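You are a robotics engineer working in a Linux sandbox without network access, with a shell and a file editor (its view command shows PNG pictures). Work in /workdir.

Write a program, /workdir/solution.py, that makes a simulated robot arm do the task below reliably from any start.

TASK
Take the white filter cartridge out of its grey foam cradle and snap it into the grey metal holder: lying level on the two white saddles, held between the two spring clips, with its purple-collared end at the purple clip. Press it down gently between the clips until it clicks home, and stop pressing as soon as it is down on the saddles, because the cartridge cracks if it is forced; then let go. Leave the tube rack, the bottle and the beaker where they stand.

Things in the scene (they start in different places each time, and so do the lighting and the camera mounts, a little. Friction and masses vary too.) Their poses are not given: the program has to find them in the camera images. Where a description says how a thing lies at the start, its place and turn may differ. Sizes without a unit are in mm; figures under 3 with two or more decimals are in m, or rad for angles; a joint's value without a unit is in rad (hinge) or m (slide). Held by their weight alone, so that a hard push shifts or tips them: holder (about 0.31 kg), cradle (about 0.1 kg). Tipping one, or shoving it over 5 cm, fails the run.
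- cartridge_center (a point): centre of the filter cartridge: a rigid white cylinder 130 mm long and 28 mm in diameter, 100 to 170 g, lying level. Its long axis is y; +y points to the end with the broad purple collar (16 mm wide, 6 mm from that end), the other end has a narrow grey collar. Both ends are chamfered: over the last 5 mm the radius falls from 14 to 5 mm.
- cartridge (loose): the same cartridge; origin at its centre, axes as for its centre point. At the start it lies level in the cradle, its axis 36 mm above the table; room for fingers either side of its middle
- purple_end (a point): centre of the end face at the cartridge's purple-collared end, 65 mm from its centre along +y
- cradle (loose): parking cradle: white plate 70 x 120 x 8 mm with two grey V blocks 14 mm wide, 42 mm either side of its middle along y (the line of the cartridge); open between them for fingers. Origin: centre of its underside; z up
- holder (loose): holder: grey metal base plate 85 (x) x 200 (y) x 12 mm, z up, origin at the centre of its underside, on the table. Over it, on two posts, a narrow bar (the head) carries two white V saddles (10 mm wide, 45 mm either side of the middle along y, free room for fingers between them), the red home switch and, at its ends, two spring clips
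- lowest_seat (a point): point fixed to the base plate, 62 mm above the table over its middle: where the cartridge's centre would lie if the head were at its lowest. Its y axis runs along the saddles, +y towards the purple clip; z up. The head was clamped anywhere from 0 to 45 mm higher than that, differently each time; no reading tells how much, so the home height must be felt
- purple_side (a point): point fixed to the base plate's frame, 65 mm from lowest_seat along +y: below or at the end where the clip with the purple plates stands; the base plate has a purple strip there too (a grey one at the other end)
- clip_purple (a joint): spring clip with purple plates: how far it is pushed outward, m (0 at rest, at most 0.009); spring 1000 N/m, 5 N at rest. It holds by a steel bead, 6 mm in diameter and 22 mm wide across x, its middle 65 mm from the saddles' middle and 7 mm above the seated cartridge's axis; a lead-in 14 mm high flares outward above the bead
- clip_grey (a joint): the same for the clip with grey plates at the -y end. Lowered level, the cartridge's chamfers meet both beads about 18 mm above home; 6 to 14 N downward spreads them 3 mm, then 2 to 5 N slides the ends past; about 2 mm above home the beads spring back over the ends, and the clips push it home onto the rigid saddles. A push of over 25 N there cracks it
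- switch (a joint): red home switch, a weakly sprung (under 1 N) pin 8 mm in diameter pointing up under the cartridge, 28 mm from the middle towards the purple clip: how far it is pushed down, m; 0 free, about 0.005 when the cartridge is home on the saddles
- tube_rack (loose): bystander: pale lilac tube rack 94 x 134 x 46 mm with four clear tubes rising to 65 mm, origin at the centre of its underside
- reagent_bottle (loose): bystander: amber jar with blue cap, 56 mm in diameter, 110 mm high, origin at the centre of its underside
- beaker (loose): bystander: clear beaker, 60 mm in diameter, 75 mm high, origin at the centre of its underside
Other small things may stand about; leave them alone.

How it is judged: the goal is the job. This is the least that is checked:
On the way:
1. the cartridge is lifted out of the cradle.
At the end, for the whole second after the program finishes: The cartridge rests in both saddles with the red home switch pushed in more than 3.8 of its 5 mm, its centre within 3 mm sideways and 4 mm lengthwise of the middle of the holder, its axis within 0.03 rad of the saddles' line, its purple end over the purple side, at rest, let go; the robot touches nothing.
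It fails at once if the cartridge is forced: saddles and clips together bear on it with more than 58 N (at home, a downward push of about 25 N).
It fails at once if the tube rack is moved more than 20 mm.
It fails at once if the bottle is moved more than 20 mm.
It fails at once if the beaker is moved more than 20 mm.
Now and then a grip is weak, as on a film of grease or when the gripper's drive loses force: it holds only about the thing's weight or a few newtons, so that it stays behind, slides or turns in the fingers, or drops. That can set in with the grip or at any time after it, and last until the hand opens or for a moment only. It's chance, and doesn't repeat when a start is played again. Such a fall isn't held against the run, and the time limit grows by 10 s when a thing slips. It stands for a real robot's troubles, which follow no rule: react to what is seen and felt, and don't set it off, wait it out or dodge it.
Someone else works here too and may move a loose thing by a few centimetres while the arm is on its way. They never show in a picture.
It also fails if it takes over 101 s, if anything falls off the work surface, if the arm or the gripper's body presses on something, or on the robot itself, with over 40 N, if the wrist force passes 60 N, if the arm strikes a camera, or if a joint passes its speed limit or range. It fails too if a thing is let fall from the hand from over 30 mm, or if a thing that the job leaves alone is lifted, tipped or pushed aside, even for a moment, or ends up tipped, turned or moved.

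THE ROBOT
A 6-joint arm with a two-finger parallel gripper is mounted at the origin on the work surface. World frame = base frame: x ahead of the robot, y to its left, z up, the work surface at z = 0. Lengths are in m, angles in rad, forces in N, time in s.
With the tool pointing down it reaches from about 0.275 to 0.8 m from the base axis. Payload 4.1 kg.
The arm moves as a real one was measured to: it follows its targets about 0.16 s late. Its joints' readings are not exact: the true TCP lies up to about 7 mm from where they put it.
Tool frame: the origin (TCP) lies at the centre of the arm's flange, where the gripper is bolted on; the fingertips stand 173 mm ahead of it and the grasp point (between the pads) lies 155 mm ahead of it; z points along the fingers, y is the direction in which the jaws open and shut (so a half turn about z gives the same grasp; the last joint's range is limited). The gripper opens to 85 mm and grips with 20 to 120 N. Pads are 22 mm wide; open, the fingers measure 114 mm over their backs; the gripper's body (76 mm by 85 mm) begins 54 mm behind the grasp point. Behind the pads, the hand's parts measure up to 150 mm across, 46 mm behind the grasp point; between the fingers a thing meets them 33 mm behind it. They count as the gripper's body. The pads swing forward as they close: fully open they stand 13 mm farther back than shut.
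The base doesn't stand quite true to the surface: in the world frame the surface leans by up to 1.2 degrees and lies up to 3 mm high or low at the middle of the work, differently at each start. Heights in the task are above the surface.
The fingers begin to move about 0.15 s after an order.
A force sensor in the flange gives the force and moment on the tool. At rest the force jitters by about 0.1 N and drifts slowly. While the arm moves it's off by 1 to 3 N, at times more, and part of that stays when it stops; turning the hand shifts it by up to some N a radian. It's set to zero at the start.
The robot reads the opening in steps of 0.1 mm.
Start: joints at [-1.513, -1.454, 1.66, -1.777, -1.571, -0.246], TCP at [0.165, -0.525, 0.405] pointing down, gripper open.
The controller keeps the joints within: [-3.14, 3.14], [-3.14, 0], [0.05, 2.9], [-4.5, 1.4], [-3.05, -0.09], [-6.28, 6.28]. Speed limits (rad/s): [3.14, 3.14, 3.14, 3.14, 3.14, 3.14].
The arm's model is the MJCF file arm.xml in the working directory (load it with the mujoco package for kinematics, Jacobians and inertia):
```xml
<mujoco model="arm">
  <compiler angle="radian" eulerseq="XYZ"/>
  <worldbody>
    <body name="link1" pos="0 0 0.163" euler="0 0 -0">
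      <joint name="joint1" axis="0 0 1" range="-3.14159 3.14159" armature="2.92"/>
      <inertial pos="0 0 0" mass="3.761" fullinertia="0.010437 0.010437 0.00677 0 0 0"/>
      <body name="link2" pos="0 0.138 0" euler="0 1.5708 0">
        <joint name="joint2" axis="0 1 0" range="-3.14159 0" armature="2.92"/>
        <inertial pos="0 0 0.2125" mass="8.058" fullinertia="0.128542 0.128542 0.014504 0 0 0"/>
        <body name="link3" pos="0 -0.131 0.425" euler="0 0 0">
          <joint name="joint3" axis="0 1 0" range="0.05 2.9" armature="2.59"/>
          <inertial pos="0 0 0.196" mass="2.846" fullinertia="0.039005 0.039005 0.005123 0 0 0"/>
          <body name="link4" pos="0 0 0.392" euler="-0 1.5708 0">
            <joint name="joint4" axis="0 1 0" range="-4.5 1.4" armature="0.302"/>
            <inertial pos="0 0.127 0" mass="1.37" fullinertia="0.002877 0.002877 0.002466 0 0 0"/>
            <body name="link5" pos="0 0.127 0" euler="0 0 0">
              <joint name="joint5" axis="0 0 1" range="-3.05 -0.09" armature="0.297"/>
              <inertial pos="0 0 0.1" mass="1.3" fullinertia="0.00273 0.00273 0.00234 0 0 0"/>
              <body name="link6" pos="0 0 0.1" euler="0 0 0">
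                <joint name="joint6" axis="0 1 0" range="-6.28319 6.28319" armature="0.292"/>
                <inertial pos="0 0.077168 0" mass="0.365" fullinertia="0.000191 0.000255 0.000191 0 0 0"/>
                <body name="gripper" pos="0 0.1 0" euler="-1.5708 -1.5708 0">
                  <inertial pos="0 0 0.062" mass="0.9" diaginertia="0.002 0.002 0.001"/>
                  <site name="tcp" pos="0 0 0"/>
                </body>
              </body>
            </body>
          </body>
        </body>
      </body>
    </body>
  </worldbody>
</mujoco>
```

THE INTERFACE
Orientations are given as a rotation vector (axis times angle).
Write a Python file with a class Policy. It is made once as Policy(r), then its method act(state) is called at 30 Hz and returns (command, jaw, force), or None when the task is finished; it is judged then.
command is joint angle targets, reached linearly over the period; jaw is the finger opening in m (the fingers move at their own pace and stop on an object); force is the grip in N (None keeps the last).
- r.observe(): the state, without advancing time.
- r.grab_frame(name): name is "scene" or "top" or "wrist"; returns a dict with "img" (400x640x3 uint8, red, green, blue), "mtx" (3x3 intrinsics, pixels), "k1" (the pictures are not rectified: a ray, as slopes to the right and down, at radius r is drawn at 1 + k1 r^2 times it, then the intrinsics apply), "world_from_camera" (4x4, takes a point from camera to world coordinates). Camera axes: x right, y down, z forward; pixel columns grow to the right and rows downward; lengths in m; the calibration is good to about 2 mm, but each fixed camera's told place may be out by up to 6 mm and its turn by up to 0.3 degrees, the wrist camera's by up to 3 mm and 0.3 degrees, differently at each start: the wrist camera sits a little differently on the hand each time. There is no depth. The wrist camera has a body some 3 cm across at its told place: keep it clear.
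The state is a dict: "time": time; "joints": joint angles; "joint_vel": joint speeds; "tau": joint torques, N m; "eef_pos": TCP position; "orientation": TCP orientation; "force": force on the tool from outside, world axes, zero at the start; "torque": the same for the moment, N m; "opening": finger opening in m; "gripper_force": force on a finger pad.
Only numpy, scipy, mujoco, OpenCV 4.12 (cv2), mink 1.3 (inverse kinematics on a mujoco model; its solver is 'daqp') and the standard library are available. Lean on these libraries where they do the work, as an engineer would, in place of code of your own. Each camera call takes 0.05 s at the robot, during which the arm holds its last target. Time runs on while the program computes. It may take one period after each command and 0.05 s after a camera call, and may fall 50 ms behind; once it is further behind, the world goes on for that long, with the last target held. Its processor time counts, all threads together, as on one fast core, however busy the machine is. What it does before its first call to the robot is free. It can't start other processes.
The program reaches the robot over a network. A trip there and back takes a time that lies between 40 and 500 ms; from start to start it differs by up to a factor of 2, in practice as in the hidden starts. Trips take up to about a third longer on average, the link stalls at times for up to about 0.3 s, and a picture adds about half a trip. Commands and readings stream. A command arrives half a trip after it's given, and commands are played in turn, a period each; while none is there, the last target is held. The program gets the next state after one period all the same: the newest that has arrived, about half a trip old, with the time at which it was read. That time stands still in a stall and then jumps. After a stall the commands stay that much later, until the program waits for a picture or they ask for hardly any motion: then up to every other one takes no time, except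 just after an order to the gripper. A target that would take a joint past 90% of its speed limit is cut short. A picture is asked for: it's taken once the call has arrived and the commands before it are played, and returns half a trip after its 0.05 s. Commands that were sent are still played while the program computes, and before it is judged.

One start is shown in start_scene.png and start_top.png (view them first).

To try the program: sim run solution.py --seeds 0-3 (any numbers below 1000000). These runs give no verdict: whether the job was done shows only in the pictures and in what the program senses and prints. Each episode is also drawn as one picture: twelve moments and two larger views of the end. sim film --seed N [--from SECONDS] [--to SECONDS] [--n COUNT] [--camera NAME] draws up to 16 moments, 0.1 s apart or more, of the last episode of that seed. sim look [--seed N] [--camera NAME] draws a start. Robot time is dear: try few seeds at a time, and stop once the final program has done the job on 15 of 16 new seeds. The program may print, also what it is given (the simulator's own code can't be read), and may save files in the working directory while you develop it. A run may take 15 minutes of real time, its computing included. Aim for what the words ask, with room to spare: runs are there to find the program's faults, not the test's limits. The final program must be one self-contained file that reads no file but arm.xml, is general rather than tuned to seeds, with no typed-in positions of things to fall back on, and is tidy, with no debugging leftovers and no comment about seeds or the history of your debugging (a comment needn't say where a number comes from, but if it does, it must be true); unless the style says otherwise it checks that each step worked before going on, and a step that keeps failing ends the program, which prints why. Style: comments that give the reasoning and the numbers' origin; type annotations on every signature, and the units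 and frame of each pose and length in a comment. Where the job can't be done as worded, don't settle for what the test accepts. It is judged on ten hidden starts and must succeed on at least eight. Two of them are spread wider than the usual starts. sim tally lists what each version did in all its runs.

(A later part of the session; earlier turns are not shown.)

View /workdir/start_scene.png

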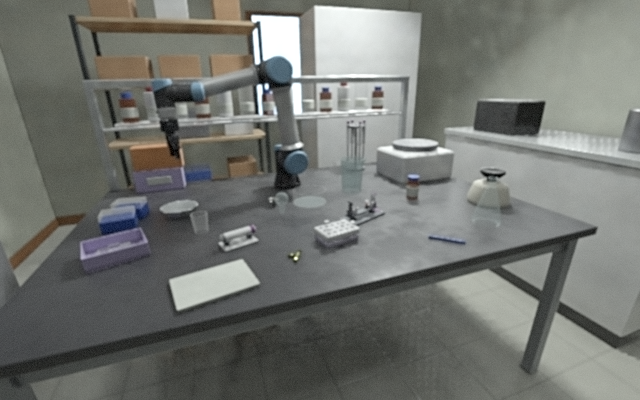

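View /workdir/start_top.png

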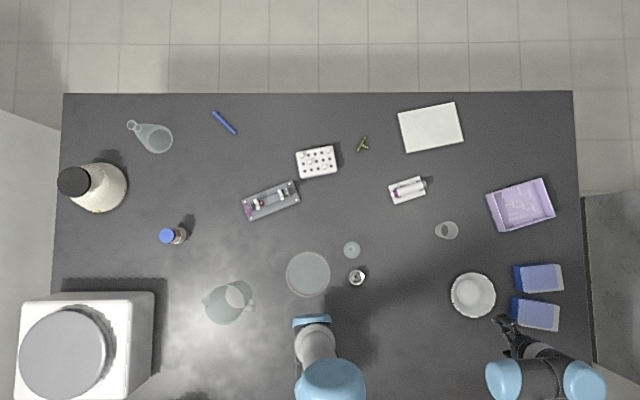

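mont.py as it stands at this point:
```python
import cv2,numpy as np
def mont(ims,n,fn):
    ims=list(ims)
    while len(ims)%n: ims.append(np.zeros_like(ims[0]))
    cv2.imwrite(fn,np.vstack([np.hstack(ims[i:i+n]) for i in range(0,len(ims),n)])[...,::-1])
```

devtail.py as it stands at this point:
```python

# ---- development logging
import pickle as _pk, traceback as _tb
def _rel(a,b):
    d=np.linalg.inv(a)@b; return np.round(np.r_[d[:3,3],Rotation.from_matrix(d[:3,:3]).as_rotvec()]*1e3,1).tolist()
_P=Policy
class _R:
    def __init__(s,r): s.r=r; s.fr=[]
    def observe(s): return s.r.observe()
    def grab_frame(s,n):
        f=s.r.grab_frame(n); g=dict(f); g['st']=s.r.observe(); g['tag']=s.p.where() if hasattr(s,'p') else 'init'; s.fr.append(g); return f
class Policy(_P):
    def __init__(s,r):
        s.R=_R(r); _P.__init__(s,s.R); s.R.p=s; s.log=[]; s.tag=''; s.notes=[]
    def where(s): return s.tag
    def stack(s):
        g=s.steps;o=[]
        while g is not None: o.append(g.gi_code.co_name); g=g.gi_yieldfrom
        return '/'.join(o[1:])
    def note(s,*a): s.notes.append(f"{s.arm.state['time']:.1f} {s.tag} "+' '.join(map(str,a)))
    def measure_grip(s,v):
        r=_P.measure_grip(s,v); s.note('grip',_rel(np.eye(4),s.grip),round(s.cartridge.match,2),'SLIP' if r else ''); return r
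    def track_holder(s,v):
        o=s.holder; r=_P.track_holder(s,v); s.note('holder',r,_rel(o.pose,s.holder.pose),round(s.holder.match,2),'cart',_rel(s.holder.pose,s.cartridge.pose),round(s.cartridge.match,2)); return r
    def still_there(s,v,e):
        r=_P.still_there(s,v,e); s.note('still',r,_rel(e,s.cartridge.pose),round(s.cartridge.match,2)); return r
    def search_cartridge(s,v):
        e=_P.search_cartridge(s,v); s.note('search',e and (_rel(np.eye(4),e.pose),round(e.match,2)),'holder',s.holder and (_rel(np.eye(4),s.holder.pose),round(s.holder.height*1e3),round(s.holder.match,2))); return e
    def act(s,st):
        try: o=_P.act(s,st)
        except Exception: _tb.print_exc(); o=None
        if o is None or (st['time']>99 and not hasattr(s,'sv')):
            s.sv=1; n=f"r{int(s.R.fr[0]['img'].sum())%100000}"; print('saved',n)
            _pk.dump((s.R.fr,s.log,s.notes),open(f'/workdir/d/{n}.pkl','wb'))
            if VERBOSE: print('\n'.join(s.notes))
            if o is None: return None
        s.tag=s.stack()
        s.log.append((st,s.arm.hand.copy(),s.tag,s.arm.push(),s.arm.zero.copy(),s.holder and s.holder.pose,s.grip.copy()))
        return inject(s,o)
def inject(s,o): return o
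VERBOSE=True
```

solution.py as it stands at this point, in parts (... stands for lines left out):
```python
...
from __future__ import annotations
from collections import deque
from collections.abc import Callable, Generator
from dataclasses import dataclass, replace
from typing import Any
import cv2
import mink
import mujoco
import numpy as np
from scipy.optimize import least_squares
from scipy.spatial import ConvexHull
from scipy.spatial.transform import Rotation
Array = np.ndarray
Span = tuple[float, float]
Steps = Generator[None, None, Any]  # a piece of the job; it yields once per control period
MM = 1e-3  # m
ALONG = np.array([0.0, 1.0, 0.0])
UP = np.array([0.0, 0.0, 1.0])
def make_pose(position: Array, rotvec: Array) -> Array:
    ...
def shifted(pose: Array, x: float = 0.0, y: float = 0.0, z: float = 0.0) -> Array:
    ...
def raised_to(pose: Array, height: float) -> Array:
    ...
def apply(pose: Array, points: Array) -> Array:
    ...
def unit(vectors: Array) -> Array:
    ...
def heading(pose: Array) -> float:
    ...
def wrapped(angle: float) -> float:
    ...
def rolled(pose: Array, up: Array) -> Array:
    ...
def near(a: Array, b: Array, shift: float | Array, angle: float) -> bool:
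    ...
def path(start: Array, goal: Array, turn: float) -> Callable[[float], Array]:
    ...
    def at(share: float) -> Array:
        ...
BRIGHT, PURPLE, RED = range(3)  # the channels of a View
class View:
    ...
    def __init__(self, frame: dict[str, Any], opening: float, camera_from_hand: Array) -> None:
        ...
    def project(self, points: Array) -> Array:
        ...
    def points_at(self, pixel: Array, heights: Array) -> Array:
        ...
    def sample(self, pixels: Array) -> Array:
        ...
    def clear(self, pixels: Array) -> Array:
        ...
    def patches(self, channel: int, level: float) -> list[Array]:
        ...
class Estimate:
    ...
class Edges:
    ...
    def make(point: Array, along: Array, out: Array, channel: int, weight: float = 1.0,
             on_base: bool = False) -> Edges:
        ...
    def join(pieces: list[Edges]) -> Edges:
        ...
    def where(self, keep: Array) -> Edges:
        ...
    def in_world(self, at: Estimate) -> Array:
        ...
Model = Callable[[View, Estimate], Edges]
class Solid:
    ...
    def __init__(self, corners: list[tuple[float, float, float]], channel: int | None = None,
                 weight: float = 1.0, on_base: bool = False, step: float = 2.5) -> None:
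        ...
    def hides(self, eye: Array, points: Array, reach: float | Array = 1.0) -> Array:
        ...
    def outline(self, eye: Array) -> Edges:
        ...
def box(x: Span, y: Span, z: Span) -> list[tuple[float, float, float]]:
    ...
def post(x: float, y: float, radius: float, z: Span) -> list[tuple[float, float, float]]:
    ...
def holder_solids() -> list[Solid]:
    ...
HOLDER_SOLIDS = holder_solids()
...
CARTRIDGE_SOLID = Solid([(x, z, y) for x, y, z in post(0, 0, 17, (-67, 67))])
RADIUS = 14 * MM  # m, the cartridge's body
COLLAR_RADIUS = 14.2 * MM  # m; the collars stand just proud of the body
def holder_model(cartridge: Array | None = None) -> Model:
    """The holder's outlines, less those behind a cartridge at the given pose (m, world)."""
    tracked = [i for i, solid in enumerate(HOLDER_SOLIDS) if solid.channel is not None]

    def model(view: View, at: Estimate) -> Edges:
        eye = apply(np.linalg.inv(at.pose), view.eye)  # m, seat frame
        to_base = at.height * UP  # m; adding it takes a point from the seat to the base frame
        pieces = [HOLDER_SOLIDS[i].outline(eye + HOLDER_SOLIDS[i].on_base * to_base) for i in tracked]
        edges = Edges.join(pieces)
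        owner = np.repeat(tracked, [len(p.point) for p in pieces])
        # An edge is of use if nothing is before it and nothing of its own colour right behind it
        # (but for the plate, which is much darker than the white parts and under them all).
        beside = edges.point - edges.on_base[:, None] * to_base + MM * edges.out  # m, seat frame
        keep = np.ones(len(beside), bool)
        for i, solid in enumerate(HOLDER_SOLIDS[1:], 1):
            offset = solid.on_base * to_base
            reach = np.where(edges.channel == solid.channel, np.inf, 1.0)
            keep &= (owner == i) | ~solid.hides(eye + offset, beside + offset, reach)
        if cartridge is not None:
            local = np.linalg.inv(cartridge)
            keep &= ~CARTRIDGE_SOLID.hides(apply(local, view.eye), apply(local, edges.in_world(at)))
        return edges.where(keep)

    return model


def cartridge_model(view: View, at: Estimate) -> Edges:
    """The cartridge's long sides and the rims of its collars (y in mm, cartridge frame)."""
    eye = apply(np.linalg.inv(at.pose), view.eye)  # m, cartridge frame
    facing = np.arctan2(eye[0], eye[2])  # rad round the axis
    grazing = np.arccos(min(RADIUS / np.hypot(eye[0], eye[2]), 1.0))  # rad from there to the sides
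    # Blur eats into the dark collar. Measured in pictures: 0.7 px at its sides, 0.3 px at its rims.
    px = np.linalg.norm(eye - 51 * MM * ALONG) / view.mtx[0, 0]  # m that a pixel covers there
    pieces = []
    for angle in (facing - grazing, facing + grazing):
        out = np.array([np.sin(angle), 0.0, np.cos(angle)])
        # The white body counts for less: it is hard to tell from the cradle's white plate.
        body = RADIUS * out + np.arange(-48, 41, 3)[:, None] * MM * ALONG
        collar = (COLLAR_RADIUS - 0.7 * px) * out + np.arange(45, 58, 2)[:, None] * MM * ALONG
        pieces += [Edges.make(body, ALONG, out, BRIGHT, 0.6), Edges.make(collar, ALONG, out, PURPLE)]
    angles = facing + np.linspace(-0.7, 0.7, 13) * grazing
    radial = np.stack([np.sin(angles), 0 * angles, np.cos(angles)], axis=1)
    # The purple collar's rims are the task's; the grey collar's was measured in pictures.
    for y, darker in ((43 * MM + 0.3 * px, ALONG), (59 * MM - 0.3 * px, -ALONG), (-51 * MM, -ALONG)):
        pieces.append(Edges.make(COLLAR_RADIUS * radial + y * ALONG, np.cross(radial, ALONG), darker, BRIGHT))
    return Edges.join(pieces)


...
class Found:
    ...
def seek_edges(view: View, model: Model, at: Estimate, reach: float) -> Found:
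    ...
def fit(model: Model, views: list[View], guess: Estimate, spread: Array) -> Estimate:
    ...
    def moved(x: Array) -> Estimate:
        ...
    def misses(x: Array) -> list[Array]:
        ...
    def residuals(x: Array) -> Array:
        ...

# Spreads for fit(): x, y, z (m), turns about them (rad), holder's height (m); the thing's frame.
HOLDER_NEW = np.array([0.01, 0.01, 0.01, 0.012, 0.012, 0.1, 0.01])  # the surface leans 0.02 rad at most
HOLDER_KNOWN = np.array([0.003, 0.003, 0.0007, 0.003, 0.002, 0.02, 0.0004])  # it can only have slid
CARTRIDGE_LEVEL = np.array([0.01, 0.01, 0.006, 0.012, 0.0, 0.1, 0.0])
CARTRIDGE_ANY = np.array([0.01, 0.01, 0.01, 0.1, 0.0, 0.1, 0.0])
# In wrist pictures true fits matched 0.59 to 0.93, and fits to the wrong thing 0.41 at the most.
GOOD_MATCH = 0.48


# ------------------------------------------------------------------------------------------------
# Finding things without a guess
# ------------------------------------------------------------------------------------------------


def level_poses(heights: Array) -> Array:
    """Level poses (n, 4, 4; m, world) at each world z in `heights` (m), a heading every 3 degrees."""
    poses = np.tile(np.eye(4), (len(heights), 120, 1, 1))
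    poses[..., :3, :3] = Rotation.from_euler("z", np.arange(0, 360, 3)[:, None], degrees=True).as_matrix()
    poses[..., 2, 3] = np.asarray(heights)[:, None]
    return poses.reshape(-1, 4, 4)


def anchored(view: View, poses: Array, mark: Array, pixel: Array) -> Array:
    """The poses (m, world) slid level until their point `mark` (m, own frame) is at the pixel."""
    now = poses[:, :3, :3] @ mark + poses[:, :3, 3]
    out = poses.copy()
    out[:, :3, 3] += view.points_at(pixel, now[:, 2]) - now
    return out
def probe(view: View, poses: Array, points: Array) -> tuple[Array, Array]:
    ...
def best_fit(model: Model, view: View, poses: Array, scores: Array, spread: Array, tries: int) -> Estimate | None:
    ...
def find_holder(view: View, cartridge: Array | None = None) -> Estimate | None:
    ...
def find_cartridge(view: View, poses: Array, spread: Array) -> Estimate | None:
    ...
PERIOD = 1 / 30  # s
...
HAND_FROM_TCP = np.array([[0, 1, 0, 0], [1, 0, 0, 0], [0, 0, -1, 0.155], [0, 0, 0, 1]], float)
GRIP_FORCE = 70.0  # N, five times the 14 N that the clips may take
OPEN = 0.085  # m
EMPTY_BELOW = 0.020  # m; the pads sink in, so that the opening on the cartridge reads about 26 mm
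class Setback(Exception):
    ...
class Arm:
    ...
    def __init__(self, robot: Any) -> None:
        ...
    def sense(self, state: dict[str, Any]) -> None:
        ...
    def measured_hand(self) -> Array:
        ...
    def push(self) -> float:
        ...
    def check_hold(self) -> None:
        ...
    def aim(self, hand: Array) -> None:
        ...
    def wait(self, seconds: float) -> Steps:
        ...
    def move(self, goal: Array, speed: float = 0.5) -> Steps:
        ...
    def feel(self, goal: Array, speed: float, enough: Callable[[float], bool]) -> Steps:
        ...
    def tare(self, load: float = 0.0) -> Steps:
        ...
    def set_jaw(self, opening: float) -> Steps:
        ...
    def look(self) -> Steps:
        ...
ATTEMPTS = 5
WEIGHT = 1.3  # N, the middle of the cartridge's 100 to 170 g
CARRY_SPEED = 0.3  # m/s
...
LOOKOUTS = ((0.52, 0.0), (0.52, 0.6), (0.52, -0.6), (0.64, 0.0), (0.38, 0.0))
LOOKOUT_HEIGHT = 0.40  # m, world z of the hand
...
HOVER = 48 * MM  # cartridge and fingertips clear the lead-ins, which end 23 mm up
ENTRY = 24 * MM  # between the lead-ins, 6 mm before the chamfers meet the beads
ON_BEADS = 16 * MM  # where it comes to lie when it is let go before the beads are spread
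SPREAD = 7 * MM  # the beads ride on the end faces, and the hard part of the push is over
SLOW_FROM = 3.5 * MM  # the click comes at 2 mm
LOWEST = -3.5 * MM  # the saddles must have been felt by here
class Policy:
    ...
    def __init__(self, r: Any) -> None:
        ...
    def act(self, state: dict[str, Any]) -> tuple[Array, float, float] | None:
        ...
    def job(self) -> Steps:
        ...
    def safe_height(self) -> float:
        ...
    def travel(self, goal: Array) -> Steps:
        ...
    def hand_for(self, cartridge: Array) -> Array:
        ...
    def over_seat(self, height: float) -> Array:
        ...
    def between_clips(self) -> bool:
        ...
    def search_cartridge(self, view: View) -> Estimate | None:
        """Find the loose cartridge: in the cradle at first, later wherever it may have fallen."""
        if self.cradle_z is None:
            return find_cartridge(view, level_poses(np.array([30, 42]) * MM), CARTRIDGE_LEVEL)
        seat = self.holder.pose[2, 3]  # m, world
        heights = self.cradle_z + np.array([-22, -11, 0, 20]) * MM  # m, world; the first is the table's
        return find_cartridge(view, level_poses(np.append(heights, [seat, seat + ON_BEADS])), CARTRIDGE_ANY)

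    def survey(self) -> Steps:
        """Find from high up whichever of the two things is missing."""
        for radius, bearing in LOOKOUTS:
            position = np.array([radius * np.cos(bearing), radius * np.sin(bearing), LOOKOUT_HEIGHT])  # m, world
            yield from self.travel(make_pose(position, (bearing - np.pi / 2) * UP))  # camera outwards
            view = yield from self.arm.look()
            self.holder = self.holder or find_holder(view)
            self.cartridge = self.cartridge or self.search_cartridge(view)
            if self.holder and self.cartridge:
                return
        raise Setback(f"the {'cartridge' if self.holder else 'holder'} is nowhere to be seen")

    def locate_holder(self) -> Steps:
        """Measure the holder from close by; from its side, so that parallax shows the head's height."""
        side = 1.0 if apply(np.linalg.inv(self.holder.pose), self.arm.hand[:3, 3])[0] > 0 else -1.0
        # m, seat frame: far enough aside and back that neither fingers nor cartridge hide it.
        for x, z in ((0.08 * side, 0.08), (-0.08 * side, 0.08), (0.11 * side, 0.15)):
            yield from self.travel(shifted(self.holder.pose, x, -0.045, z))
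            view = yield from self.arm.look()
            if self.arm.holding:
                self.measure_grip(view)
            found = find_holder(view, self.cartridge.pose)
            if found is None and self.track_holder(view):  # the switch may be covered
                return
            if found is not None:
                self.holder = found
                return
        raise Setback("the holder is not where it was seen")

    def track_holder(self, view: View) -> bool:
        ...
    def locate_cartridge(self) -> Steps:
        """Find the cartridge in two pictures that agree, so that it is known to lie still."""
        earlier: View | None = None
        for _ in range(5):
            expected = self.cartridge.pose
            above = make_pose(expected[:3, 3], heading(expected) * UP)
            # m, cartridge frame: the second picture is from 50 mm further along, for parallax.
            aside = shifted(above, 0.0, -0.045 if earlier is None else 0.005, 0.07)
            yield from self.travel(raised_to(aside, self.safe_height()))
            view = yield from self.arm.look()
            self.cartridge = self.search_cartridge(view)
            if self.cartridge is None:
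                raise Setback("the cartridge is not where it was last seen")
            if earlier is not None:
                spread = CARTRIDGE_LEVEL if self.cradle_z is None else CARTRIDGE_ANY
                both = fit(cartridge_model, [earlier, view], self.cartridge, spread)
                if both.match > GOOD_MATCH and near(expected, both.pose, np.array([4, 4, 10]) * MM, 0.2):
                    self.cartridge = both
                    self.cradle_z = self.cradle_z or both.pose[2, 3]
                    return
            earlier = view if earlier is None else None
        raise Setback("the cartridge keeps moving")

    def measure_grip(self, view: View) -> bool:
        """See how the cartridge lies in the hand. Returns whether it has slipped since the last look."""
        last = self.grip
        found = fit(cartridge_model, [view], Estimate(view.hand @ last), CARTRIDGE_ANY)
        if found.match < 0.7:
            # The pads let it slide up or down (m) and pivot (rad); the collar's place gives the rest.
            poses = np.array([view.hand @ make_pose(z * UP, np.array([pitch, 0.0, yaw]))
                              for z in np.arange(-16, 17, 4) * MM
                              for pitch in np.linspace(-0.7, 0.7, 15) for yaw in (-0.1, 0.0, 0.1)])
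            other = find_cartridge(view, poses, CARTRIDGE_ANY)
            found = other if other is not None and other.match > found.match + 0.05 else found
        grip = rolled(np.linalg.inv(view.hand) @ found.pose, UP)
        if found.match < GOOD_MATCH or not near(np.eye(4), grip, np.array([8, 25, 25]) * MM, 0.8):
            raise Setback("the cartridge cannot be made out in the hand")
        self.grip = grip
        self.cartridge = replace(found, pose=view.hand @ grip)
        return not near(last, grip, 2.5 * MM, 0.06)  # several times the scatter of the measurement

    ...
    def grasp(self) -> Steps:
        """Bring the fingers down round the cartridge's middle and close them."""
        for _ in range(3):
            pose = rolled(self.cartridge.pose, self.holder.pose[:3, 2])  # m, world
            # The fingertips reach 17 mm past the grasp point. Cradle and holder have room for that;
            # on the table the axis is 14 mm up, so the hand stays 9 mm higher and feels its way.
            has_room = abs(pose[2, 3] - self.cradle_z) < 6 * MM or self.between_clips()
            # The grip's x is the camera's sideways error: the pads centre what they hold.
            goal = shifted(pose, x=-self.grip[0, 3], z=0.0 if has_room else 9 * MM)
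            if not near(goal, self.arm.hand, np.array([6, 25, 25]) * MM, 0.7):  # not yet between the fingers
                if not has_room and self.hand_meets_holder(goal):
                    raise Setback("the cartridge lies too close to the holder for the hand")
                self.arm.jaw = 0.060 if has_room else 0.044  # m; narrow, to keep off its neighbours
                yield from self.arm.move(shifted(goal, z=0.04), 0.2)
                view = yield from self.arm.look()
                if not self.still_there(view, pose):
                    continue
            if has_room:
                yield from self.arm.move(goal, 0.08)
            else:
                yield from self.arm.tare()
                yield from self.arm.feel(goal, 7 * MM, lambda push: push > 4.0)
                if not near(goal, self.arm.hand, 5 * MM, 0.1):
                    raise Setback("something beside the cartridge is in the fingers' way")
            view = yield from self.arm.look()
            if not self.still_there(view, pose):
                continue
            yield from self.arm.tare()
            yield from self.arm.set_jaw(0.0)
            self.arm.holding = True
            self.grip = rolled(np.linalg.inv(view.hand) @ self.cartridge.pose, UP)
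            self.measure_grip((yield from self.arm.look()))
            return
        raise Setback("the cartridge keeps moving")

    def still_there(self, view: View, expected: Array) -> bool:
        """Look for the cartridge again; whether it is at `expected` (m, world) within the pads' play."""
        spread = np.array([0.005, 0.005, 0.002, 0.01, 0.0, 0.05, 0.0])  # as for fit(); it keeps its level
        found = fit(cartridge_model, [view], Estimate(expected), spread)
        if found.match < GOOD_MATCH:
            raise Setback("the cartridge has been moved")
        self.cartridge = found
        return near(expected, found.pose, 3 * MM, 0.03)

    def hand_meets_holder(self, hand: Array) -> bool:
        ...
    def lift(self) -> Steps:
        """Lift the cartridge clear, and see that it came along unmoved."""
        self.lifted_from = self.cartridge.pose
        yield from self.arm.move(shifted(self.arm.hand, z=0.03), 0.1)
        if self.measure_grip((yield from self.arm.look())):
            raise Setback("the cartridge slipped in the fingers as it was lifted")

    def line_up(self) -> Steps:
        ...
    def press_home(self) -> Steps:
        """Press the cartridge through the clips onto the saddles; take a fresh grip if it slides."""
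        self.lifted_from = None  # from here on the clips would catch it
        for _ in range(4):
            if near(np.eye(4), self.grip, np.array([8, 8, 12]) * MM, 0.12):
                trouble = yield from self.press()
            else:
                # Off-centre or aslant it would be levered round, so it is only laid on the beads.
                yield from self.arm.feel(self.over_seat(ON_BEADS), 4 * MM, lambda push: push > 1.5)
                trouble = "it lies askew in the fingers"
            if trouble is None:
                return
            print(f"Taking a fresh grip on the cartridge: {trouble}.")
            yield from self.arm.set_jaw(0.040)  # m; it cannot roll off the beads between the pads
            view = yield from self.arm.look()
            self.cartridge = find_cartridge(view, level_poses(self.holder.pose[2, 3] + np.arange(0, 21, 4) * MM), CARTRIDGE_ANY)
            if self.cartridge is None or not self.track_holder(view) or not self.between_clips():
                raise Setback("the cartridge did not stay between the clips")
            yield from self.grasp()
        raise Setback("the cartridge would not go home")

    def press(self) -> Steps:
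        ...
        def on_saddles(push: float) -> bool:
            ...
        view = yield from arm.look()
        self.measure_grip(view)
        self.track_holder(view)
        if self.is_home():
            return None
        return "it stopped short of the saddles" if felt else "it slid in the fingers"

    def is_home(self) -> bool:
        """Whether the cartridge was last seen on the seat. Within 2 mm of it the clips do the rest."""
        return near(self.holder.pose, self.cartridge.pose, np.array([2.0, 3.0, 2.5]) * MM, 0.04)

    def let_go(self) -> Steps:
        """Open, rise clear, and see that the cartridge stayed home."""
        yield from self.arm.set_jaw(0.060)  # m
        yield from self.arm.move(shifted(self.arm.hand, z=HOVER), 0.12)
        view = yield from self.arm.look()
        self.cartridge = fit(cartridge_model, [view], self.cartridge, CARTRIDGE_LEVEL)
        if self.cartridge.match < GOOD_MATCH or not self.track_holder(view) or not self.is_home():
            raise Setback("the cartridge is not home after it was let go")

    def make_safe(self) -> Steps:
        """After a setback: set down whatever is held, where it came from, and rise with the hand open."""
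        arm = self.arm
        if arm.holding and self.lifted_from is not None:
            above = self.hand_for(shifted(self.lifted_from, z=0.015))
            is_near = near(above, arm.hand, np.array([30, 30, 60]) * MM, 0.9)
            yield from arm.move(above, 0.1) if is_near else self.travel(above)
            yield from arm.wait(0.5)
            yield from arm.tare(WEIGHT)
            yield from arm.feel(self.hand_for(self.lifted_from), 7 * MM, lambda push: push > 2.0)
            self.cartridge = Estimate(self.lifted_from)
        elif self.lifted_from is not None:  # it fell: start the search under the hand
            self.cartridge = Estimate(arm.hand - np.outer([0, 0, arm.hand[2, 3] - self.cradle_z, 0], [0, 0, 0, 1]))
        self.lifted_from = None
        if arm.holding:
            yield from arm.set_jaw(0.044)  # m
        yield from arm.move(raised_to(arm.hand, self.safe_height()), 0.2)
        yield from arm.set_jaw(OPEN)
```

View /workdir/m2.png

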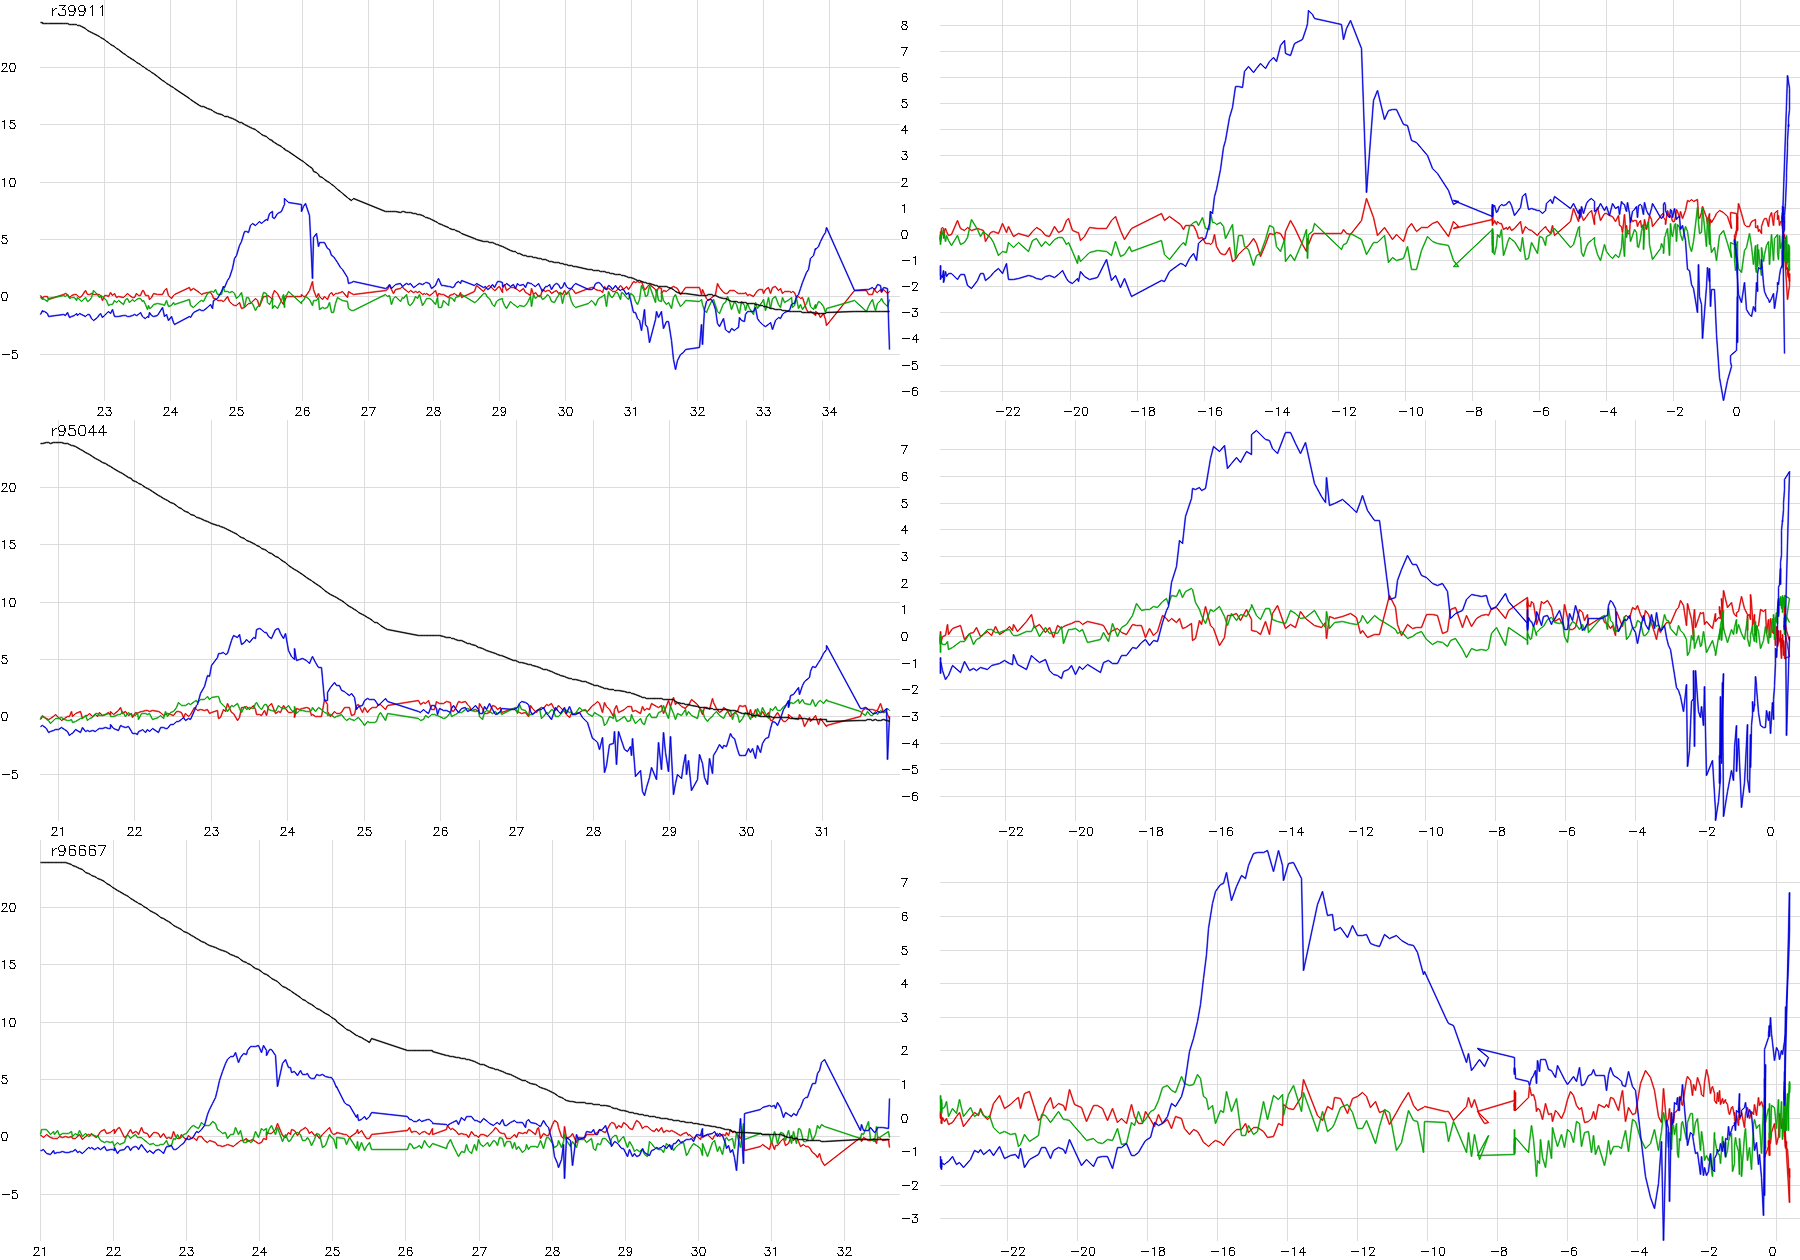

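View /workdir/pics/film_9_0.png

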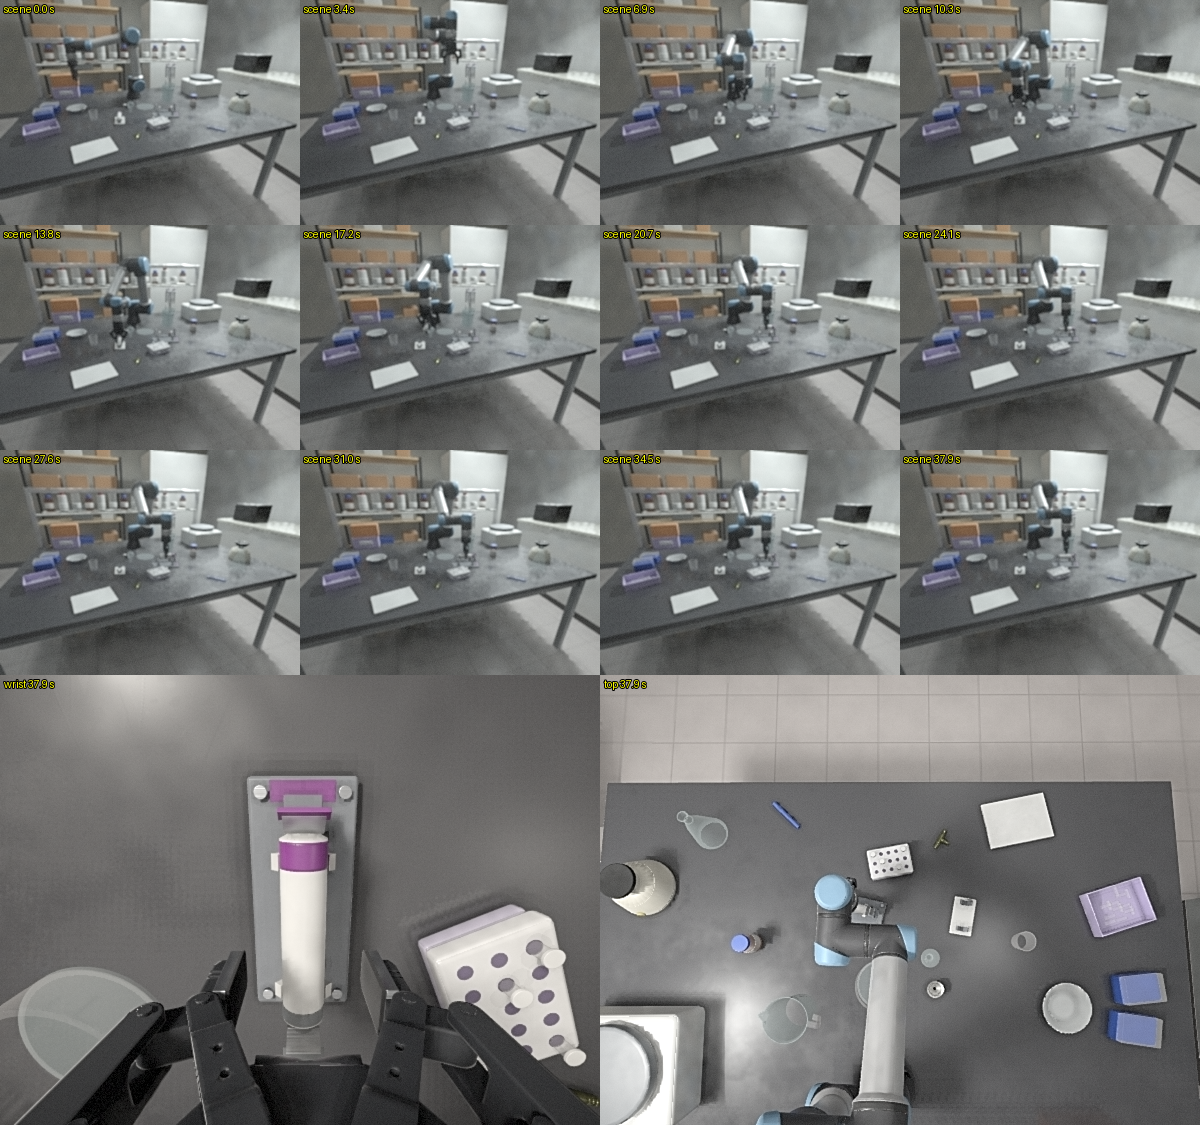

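```bash
cd /workdir; cat > t6.py <<'E'
import pickle,numpy as np,sys
from solution import *
from mont import mont
np.set_printoptions(precision=2,suppress=True,linewidth=200)
ims=[]
for n in ['r39911','r95044','r96667']:
    fr,log,_=pickle.load(open(f'd/{n}.pkl','rb'))
    k=[i for i,f in enumerate(fr) if f['tag'].startswith('let_go')][0]
    hv=[f for f in fr if f['tag'].startswith('locate_holder')][0];H0=find_holder(View(hv,.085,np.eye(4)))
    for f in fr[k-1:k+3]:
        v=View(f,f['st']['opening'],np.eye(4));H=H0
        for _ in range(2):H=fit(holder_model(H.pose),[v],H,HOLDER_KNOWN)
        e=Estimate(H.pose);e=fit(cartridge_model,[v],e,np.array([.0005,0,0,0,0,.003,0]))
        f_=seek_edges(v,cartridge_model,e,4);m=np.sum((f_.pixel-v.project(f_.edges.in_world(e)))*f_.normal,1);y=np.round(f_.edges.point[:,1]*1e3);rim=abs(f_.edges.out[:,1])>.9
        o=lambda k:np.median(m[k]) if k.sum()>2 else np.nan
        print(n,f['tag'][:10],round(np.linalg.norm(v.eye-e.pose[:3,3]),2),np.array([o(rim&(y==43)),o(rim&(y==59)),o(rim&(y==-51))]+[np.mean([o(~rim&kk&s) for s in (f_.edges.out[:,0]<0,f_.edges.out[:,0]>0)]) for kk in (f_.edges.channel==1,(f_.edges.channel==0)&(y>15),(f_.edges.channel==0)&(y<=15))]))
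        if len(ims)<6 and f is not fr[k+1 if k+1<len(fr) else 0] and f is not fr[k+2 if k+2<len(fr) else 0]:
            im=cv2.resize(f['img'][110:370,270:370],None,fx=5,fy=5,interpolation=cv2.INTER_CUBIC)
            for q in v.project(cartridge_model(v,e).in_world(e)): cv2.circle(im,tuple(np.round((q-[270,110]+.5)*5-.5).astype(int)),1,(255,0,0),-1)
            ims.append(im)
mont(ims[:2]+ims[4:],4,'m.png')
E
python t6.py
```

View /workdir/m.png

```text
r39911 press_home 0.14 [ 0.26  0.28   nan -0.41 -0.09   nan]
r39911 let_go/loo 0.19 [-0.13  0.49 -2.76 -0.01 -0.03 -0.2 ]
r95044 press_home 0.14 [-0.48  0.55   nan  0.3  -0.14   nan]
r95044 let_go/loo 0.19 [-0.43  0.46 -2.09  0.22 -0.18 -0.17]
r96667 press_home 0.15 [-1.01  1.12   nan -0.34 -0.18   nan]
r96667 let_go/loo 0.19 [-0.5   0.53 -1.89 -0.38 -0.3  -0.38]
r96667 locate_car 0.19 [-0.84  1.16 -1.74 -0.31 -0.47 -0.43]
r96667 locate_car 0.21 [-0.59  0.75 -1.51 -0.4  -0.45 -0.26]
```

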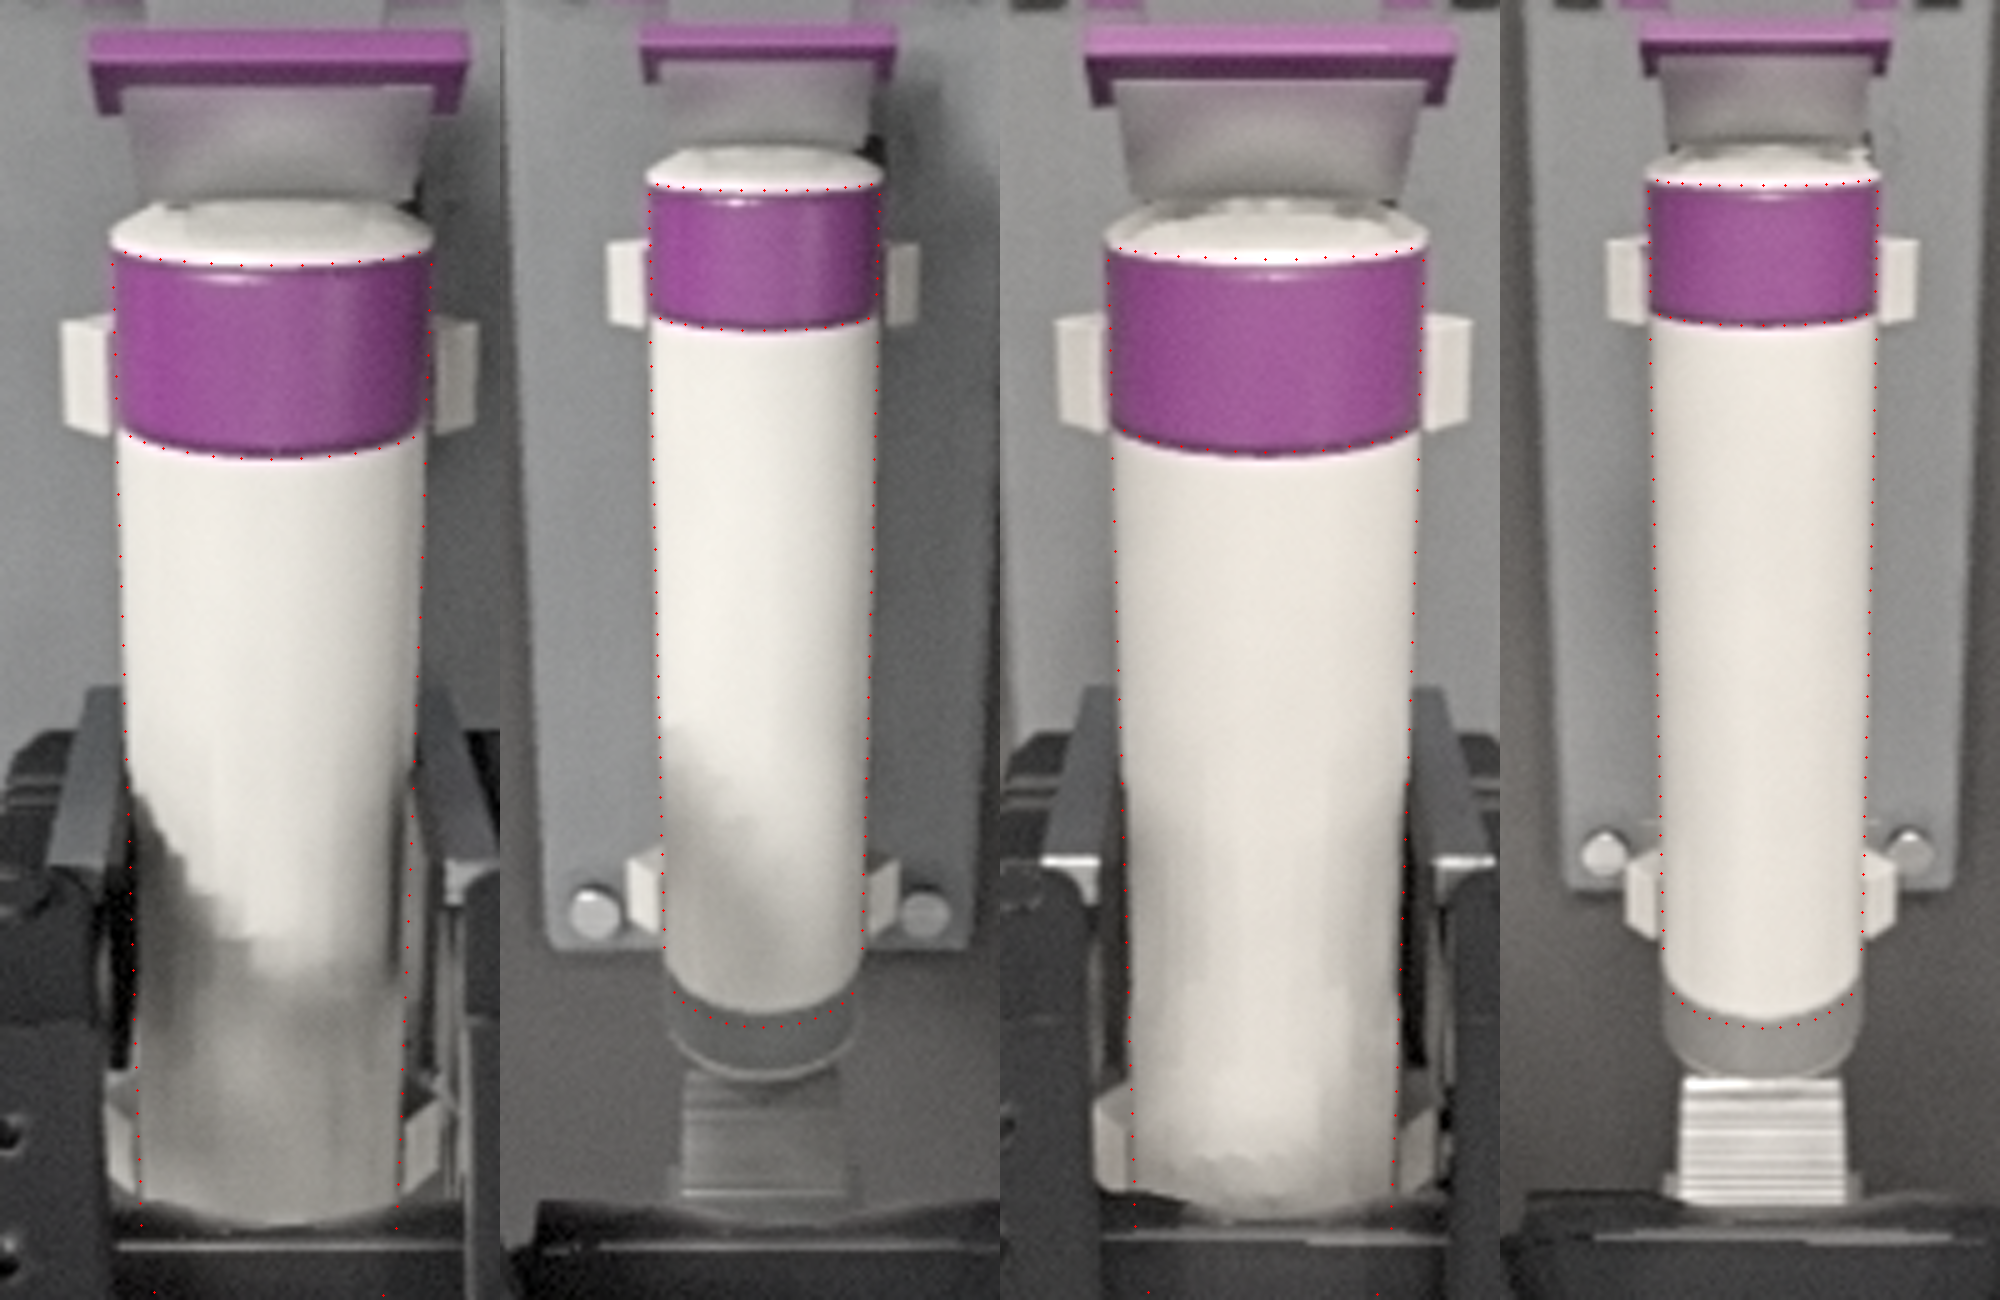

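```bash
cd /workdir; python - <<'E'
s=open('solution.py').read()
def rep(a,b):
    global s
    assert s.count(a)==1,(s.count(a),a); s=s.replace(a,b)
rep('''    # Blur eats into the dark collar. Measured in pictures: 0.7 px at its sides, 0.3 px at its rims.
    px = np.linalg.norm(eye - 51 * MM * ALONG) / view.mtx[0, 0]  # m that a pixel covers there
''','''    # Blur and shading move the edges inwards. Measured in pictures of a seated cartridge: 0.2 px
    # at the body's sides, 0.8 px at the purple collar's sides and 0.2 px at its rims.
    px = np.linalg.norm(eye - 51 * MM * ALONG) / view.mtx[0, 0]  # m that a pixel covers at the collar
''')
rep('body = RADIUS * out','body = (RADIUS - 0.2 * px) * out')
rep('(COLLAR_RADIUS - 0.7 * px)','(COLLAR_RADIUS - 0.8 * px)')
rep('((43 * MM + 0.3 * px, ALONG), (59 * MM - 0.3 * px, -ALONG), (-51 * MM, -ALONG))','((43 * MM + 0.2 * px, ALONG), (59 * MM - 0.2 * px, -ALONG), (-49 * MM, -ALONG))')
rep('''"""The cartridge's long sides and the rims of its collars (y in mm, cartridge frame)."""''','''"""The cartridge's long sides and the rims of its collars (m, cartridge frame)."""''')
rep('''    tracked = [i for i, solid in enumerate(HOLDER_SOLIDS) if solid.channel is not None]

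    def model(view: View, at: Estimate) -> Edges:
        eye = apply(np.linalg.inv(at.pose), view.eye)  # m, seat frame
''','''    tracked = [i for i, solid in enumerate(HOLDER_SOLIDS) if solid.channel is not None]

    def model(view: View, at: Estimate) -> Edges:
        eye = apply(np.linalg.inv(at.pose), view.eye)  # m, seat frame
''')
rep('''apply(local, edges.in_world(at)))
''','''apply(local, edges.in_world(at)))
            if near(at.pose, cartridge, 20 * MM, 0.3):  # it has pushed the purple clip out of place
                keep &= (edges.channel != PURPLE) | (edges.on_base == 1)
''')
rep('''GOOD_MATCH = 0.48
''','''GOOD_MATCH = 0.48


def fit_cartridge(views: list[View], guess: Array, normal: Array) -> Estimate:
    """Fit the cartridge from a guessed pose (m, world); its axis is likely square to `normal`.

    From above its slope shows only to about 0.02 rad, while the surface or an unmoved grip gives
    it to about 0.005 rad. So the expected slope is kept unless the pictures clearly say otherwise.
    """
    free = fit(cartridge_model, views, Estimate(guess), CARTRIDGE_ANY)
    if abs(free.pose[:3, 1] @ normal) > 0.05:
        return free
    level = free.pose.copy()
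    level[:3, 1] = unit(level[:3, 1] - normal * (level[:3, 1] @ normal))
    return fit(cartridge_model, views, Estimate(rolled(level, normal)), CARTRIDGE_LEVEL * [1, 1, 1, 0.25, 1, 1, 1])
''')
rep('''        seat = self.holder.pose[2, 3]  # m, world
        heights = self.cradle_z + np.array([-22, -11, 0, 20]) * MM  # m, world; the first is the table's
        return find_cartridge(view, level_poses(np.append(heights, [seat, seat + ON_BEADS])), CARTRIDGE_ANY)
''','''        heights = self.cradle_z + np.array([-22, -11, 0, 20]) * MM  # m, world; on the table it is 22 mm lower
        if self.holder is not None:
            heights = np.append(heights, self.holder.pose[2, 3] + np.array([0.0, ON_BEADS]))
        return find_cartridge(view, level_poses(heights), CARTRIDGE_ANY)
''')
rep('''        raise Setback("the holder is not where it was seen")''','''        self.holder = None
        raise Setback("the holder is not where it was seen")''')
rep('''                spread = CARTRIDGE_LEVEL if self.cradle_z is None else CARTRIDGE_ANY
                both = fit(cartridge_model, [earlier, view], self.cartridge, spread)
''','''                both = fit_cartridge([earlier, view], self.cartridge.pose, self.holder.pose[:3, 2])
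''')
rep('''        found = fit(cartridge_model, [view], Estimate(view.hand @ last), CARTRIDGE_ANY)
''','''        found = fit_cartridge([view], view.hand @ last, (view.hand @ last)[:3, 2])
''')
rep('''            self.measure_grip((yield from self.arm.look()))
            return
''','''            view = yield from self.arm.look()
            self.measure_grip(view)
            if self.between_clips():
                self.track_holder(view)
            return
''')
rep('''np.array([0.005, 0.005, 0.002, 0.01, 0.0, 0.05, 0.0])''','''np.array([0.005, 0.005, 0.002, 0.003, 0.0, 0.05, 0.0])''')
rep('''            if near(np.eye(4), self.grip, np.array([8, 8, 12]) * MM, 0.12):''','''            # m, hand frame: from 12 mm below the grasp point to 6 above, so the fingertips miss the bar.
            if near(shifted(np.eye(4), z=-3 * MM), self.grip, np.array([8, 8, 9]) * MM, 0.12):''')
a=s.index('    def is_home(');b=s.index('    def make_safe')
s=s[:a]+'''    def is_home(self) -> bool:
        """Whether the cartridge was last seen on the seat. Within 2 mm of it the clips do the rest."""
        # m, seat frame. It cannot be lower than the seat, so only too high a saddle point counts.
        saddle_points = apply(np.linalg.inv(self.holder.pose) @ self.cartridge.pose, np.outer([-45, 45], ALONG) * MM)
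        return near(self.holder.pose, self.cartridge.pose, np.array([2, 3, 5]) * MM, 0.05) and saddle_points[:, 2].max() < 2 * MM

    def let_go(self) -> Steps:
        """Open, rise clear, and see from both sides that the cartridge stayed home."""
        yield from self.arm.set_jaw(0.060)  # m
        yield from self.arm.move(shifted(self.arm.hand, z=HOVER), 0.12)
        self.arm.jaw = OPEN
        views = []
        for x in (0.05, -0.05):  # m, seat frame; the parallax shows the height of each end
            yield from self.arm.move(shifted(self.holder.pose, x, -0.04, 0.06))
            views.append((yield from self.arm.look()))
        self.holder = fit(holder_model(self.cartridge.pose), views, self.holder, HOLDER_KNOWN)
        self.cartridge = fit(cartridge_model, views, self.cartridge, CARTRIDGE_ANY)
        if min(self.cartridge.match, self.holder.match) < GOOD_MATCH or not self.is_home():
            raise Setback("the cartridge is not home after it was let go")

'''+s[b:]
rep('''            self.cartridge = find_cartridge(view, level_poses(self.holder.pose[2, 3] + np.arange(0, 21, 4) * MM), CARTRIDGE_ANY)
            if self.cartridge is None or not self.track_holder(view) or not self.between_clips():
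''','''            found = find_cartridge(view, level_poses(self.holder.pose[2, 3] + np.arange(0, 21, 4) * MM), CARTRIDGE_ANY)
            if found is not None:
                self.cartridge = fit_cartridge([view], found.pose, self.holder.pose[:3, 2])
            if found is None or not self.track_holder(view) or not self.between_clips():
''')
open('solution.py','w').write(s)
d=open('devtail.py').read()
d=d.replace("    def still_there","    def is_home(s):\n        r=_P.is_home(s); s.note('home',r,_rel(s.holder.pose,s.cartridge.pose),round(s.cartridge.match,2),round(s.holder.match,2)); return r\n    def still_there")
d=d.replace("if VERBOSE: print('\\n'.join(s.notes))","if VERBOSE: print('\\n'.join(n for n in s.notes if ' home ' in n or 'SLIP' in n or 'False' in n))")
open('devtail.py','w').write(d)
E
python t6.py; cat solution.py devtail.py > dev.py; sim run dev.py --seeds 10-15
```

```text
r39911 press_home 0.15 [ 0.97 -0.37   nan -0.14  0.08   nan]
r39911 let_go/loo 0.19 [0.41 0.07  nan 0.07 0.14 0.06]
r95044 press_home 0.15 [-0.17  0.39   nan  0.4   0.06   nan]
r95044 let_go/loo 0.19 [ 0.07  0.08   nan  0.27 -0.    0.04]
r96667 press_home 0.15 [-0.85  1.19   nan -0.22 -0.03   nan]
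r96667 let_go/loo 0.19 [-0.27  0.53   nan -0.32 -0.11 -0.17]
r96667 locate_car 0.19 [-0.28  0.74   nan -0.24 -0.22 -0.26]
r96667 locate_car 0.21 [-0.13  0.43   nan -0.35 -0.21 -0.12]
seed 10: ran (39.62 s, 0.68 s of it while the program computed)
  peaks (forces smoothed over 0.04 s; joint_speed as a share of its limit): {'wrist_N': 7.9, 'joint_speed': 0.62}
  printed:
    Done: the cartridge is home in the holder.
    saved r30192
    34.0 press_home/press/look/wait home True [0.1, 0.1, -0.9, 1.2, -1.4, -0.1] 0.82 0.87
    38.1 let_go/look/wait home True [0.1, 0.2, 0.0, -6.0, -1.7, 2.9] 0.72 0.8
seed 11: ran (38.13 s, 0.53 s of it while the program computed)
  peaks (forces smoothed over 0.04 s; joint_speed as a share of its limit): {'wrist_N': 8.64, 'joint_speed': 0.45}
  printed:
    Done: the cartridge is home in the holder.
    saved r41059
    32.6 press_home/press/look/wait home True [0.1, 0.4, -1.2, 0.5, 0.1, 2.8] 0.77 0.87
    36.6 let_go/look/wait home True [0.0, 0.6, -0.2, 0.9, 0.2, 0.5] 0.84 0.76
seed 12: ran (47.43 s, 0.77 s of it while the program computed)
  peaks (forces smoothed over 0.04 s; joint_speed as a share of its limit): {'wrist_N': 8.93, 'joint_speed': 0.6}
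  printed:
    Attempt 1, at 14.6 s: the cartridge is no longer between the fingers.
    Done: the cartridge is home in the holder.
    saved r65041
    42.0 press_home/press/look/wait home True [0.1, 0.2, -0.7, -0.0, -0.1, 0.9] 0.76 0.79
    46.0 let_go/look/wait home True [-0.1, 0.3, -0.1, -0.2, 0.6, 0.1] 0.91 0.78
seed 13: ran (40.81 s, 1.0 s of it while the program computed)
  peaks (forces smoothed over 0.04 s; joint_speed as a share of its limit): {'wrist_N': 8.2, 'joint_speed': 0.59}; upsets: ['holder was moved 32 mm at 4.8 s']
  printed:
    Done: the cartridge is home in the holder.
    saved r2982
    14.8 grasp/look/wait grip [2.5, -0.5, -0.6, 0.2, -0.0, -1.8] 0.8 SLIP
    35.2 press_home/press/look/wait home True [-0.0, -0.2, -0.3, 0.0, -0.7, -0.2] 0.85 0.87
    39.3 let_go/look/wait home True [0.1, 0.1, 0.6, -3.8, -0.9, -0.4] 0.88 0.87
seed 14: ran (37.63 s, 0.91 s of it while the program computed)
  peaks (forces smoothed over 0.04 s; joint_speed as a share of its limit): {'wrist_N': 8.69, 'joint_speed': 0.61}
  printed:
    Done: the cartridge is home in the holder.
    saved r45741
    32.4 press_home/press/look/wait home True [-0.1, 0.3, -0.5, -0.3, -0.3, 0.8] 0.71 0.68
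    36.2 let_go/look/wait home True [-0.1, 0.3, 0.1, -1.2, 0.4, 0.4] 0.85 0.79
seed 15: ran (38.62 s, 0.88 s of it while the program computed)
  peaks (forces smoothed over 0.04 s; joint_speed as a share of its limit): {'wrist_N': 8.37, 'joint_speed': 0.58}
  printed:
    Done: the cartridge is home in the holder.
    saved r39958
    33.0 press_home/press/look/wait home True [0.0, 0.2, -0.7, 0.2, -0.9, -0.4] 0.78 0.82
    37.1 let_go/look/wait home True [-0.0, 0.2, -0.4, 4.6, -0.9, 1.0] 0.69 0.66
seed 10 drawn, picture: /workdir/pics/film_15_10.png
seed 11 drawn, picture: /workdir/pics/film_15_11.png
seed 12 drawn, picture: /workdir/pics/film_15_12.png
seed 13 drawn, picture: /workdir/pics/film_15_13.png
seed 14 drawn, picture: /workdir/pics/film_15_14.png
seed 15 drawn, picture: /workdir/pics/film_15_15.png
6 run
```

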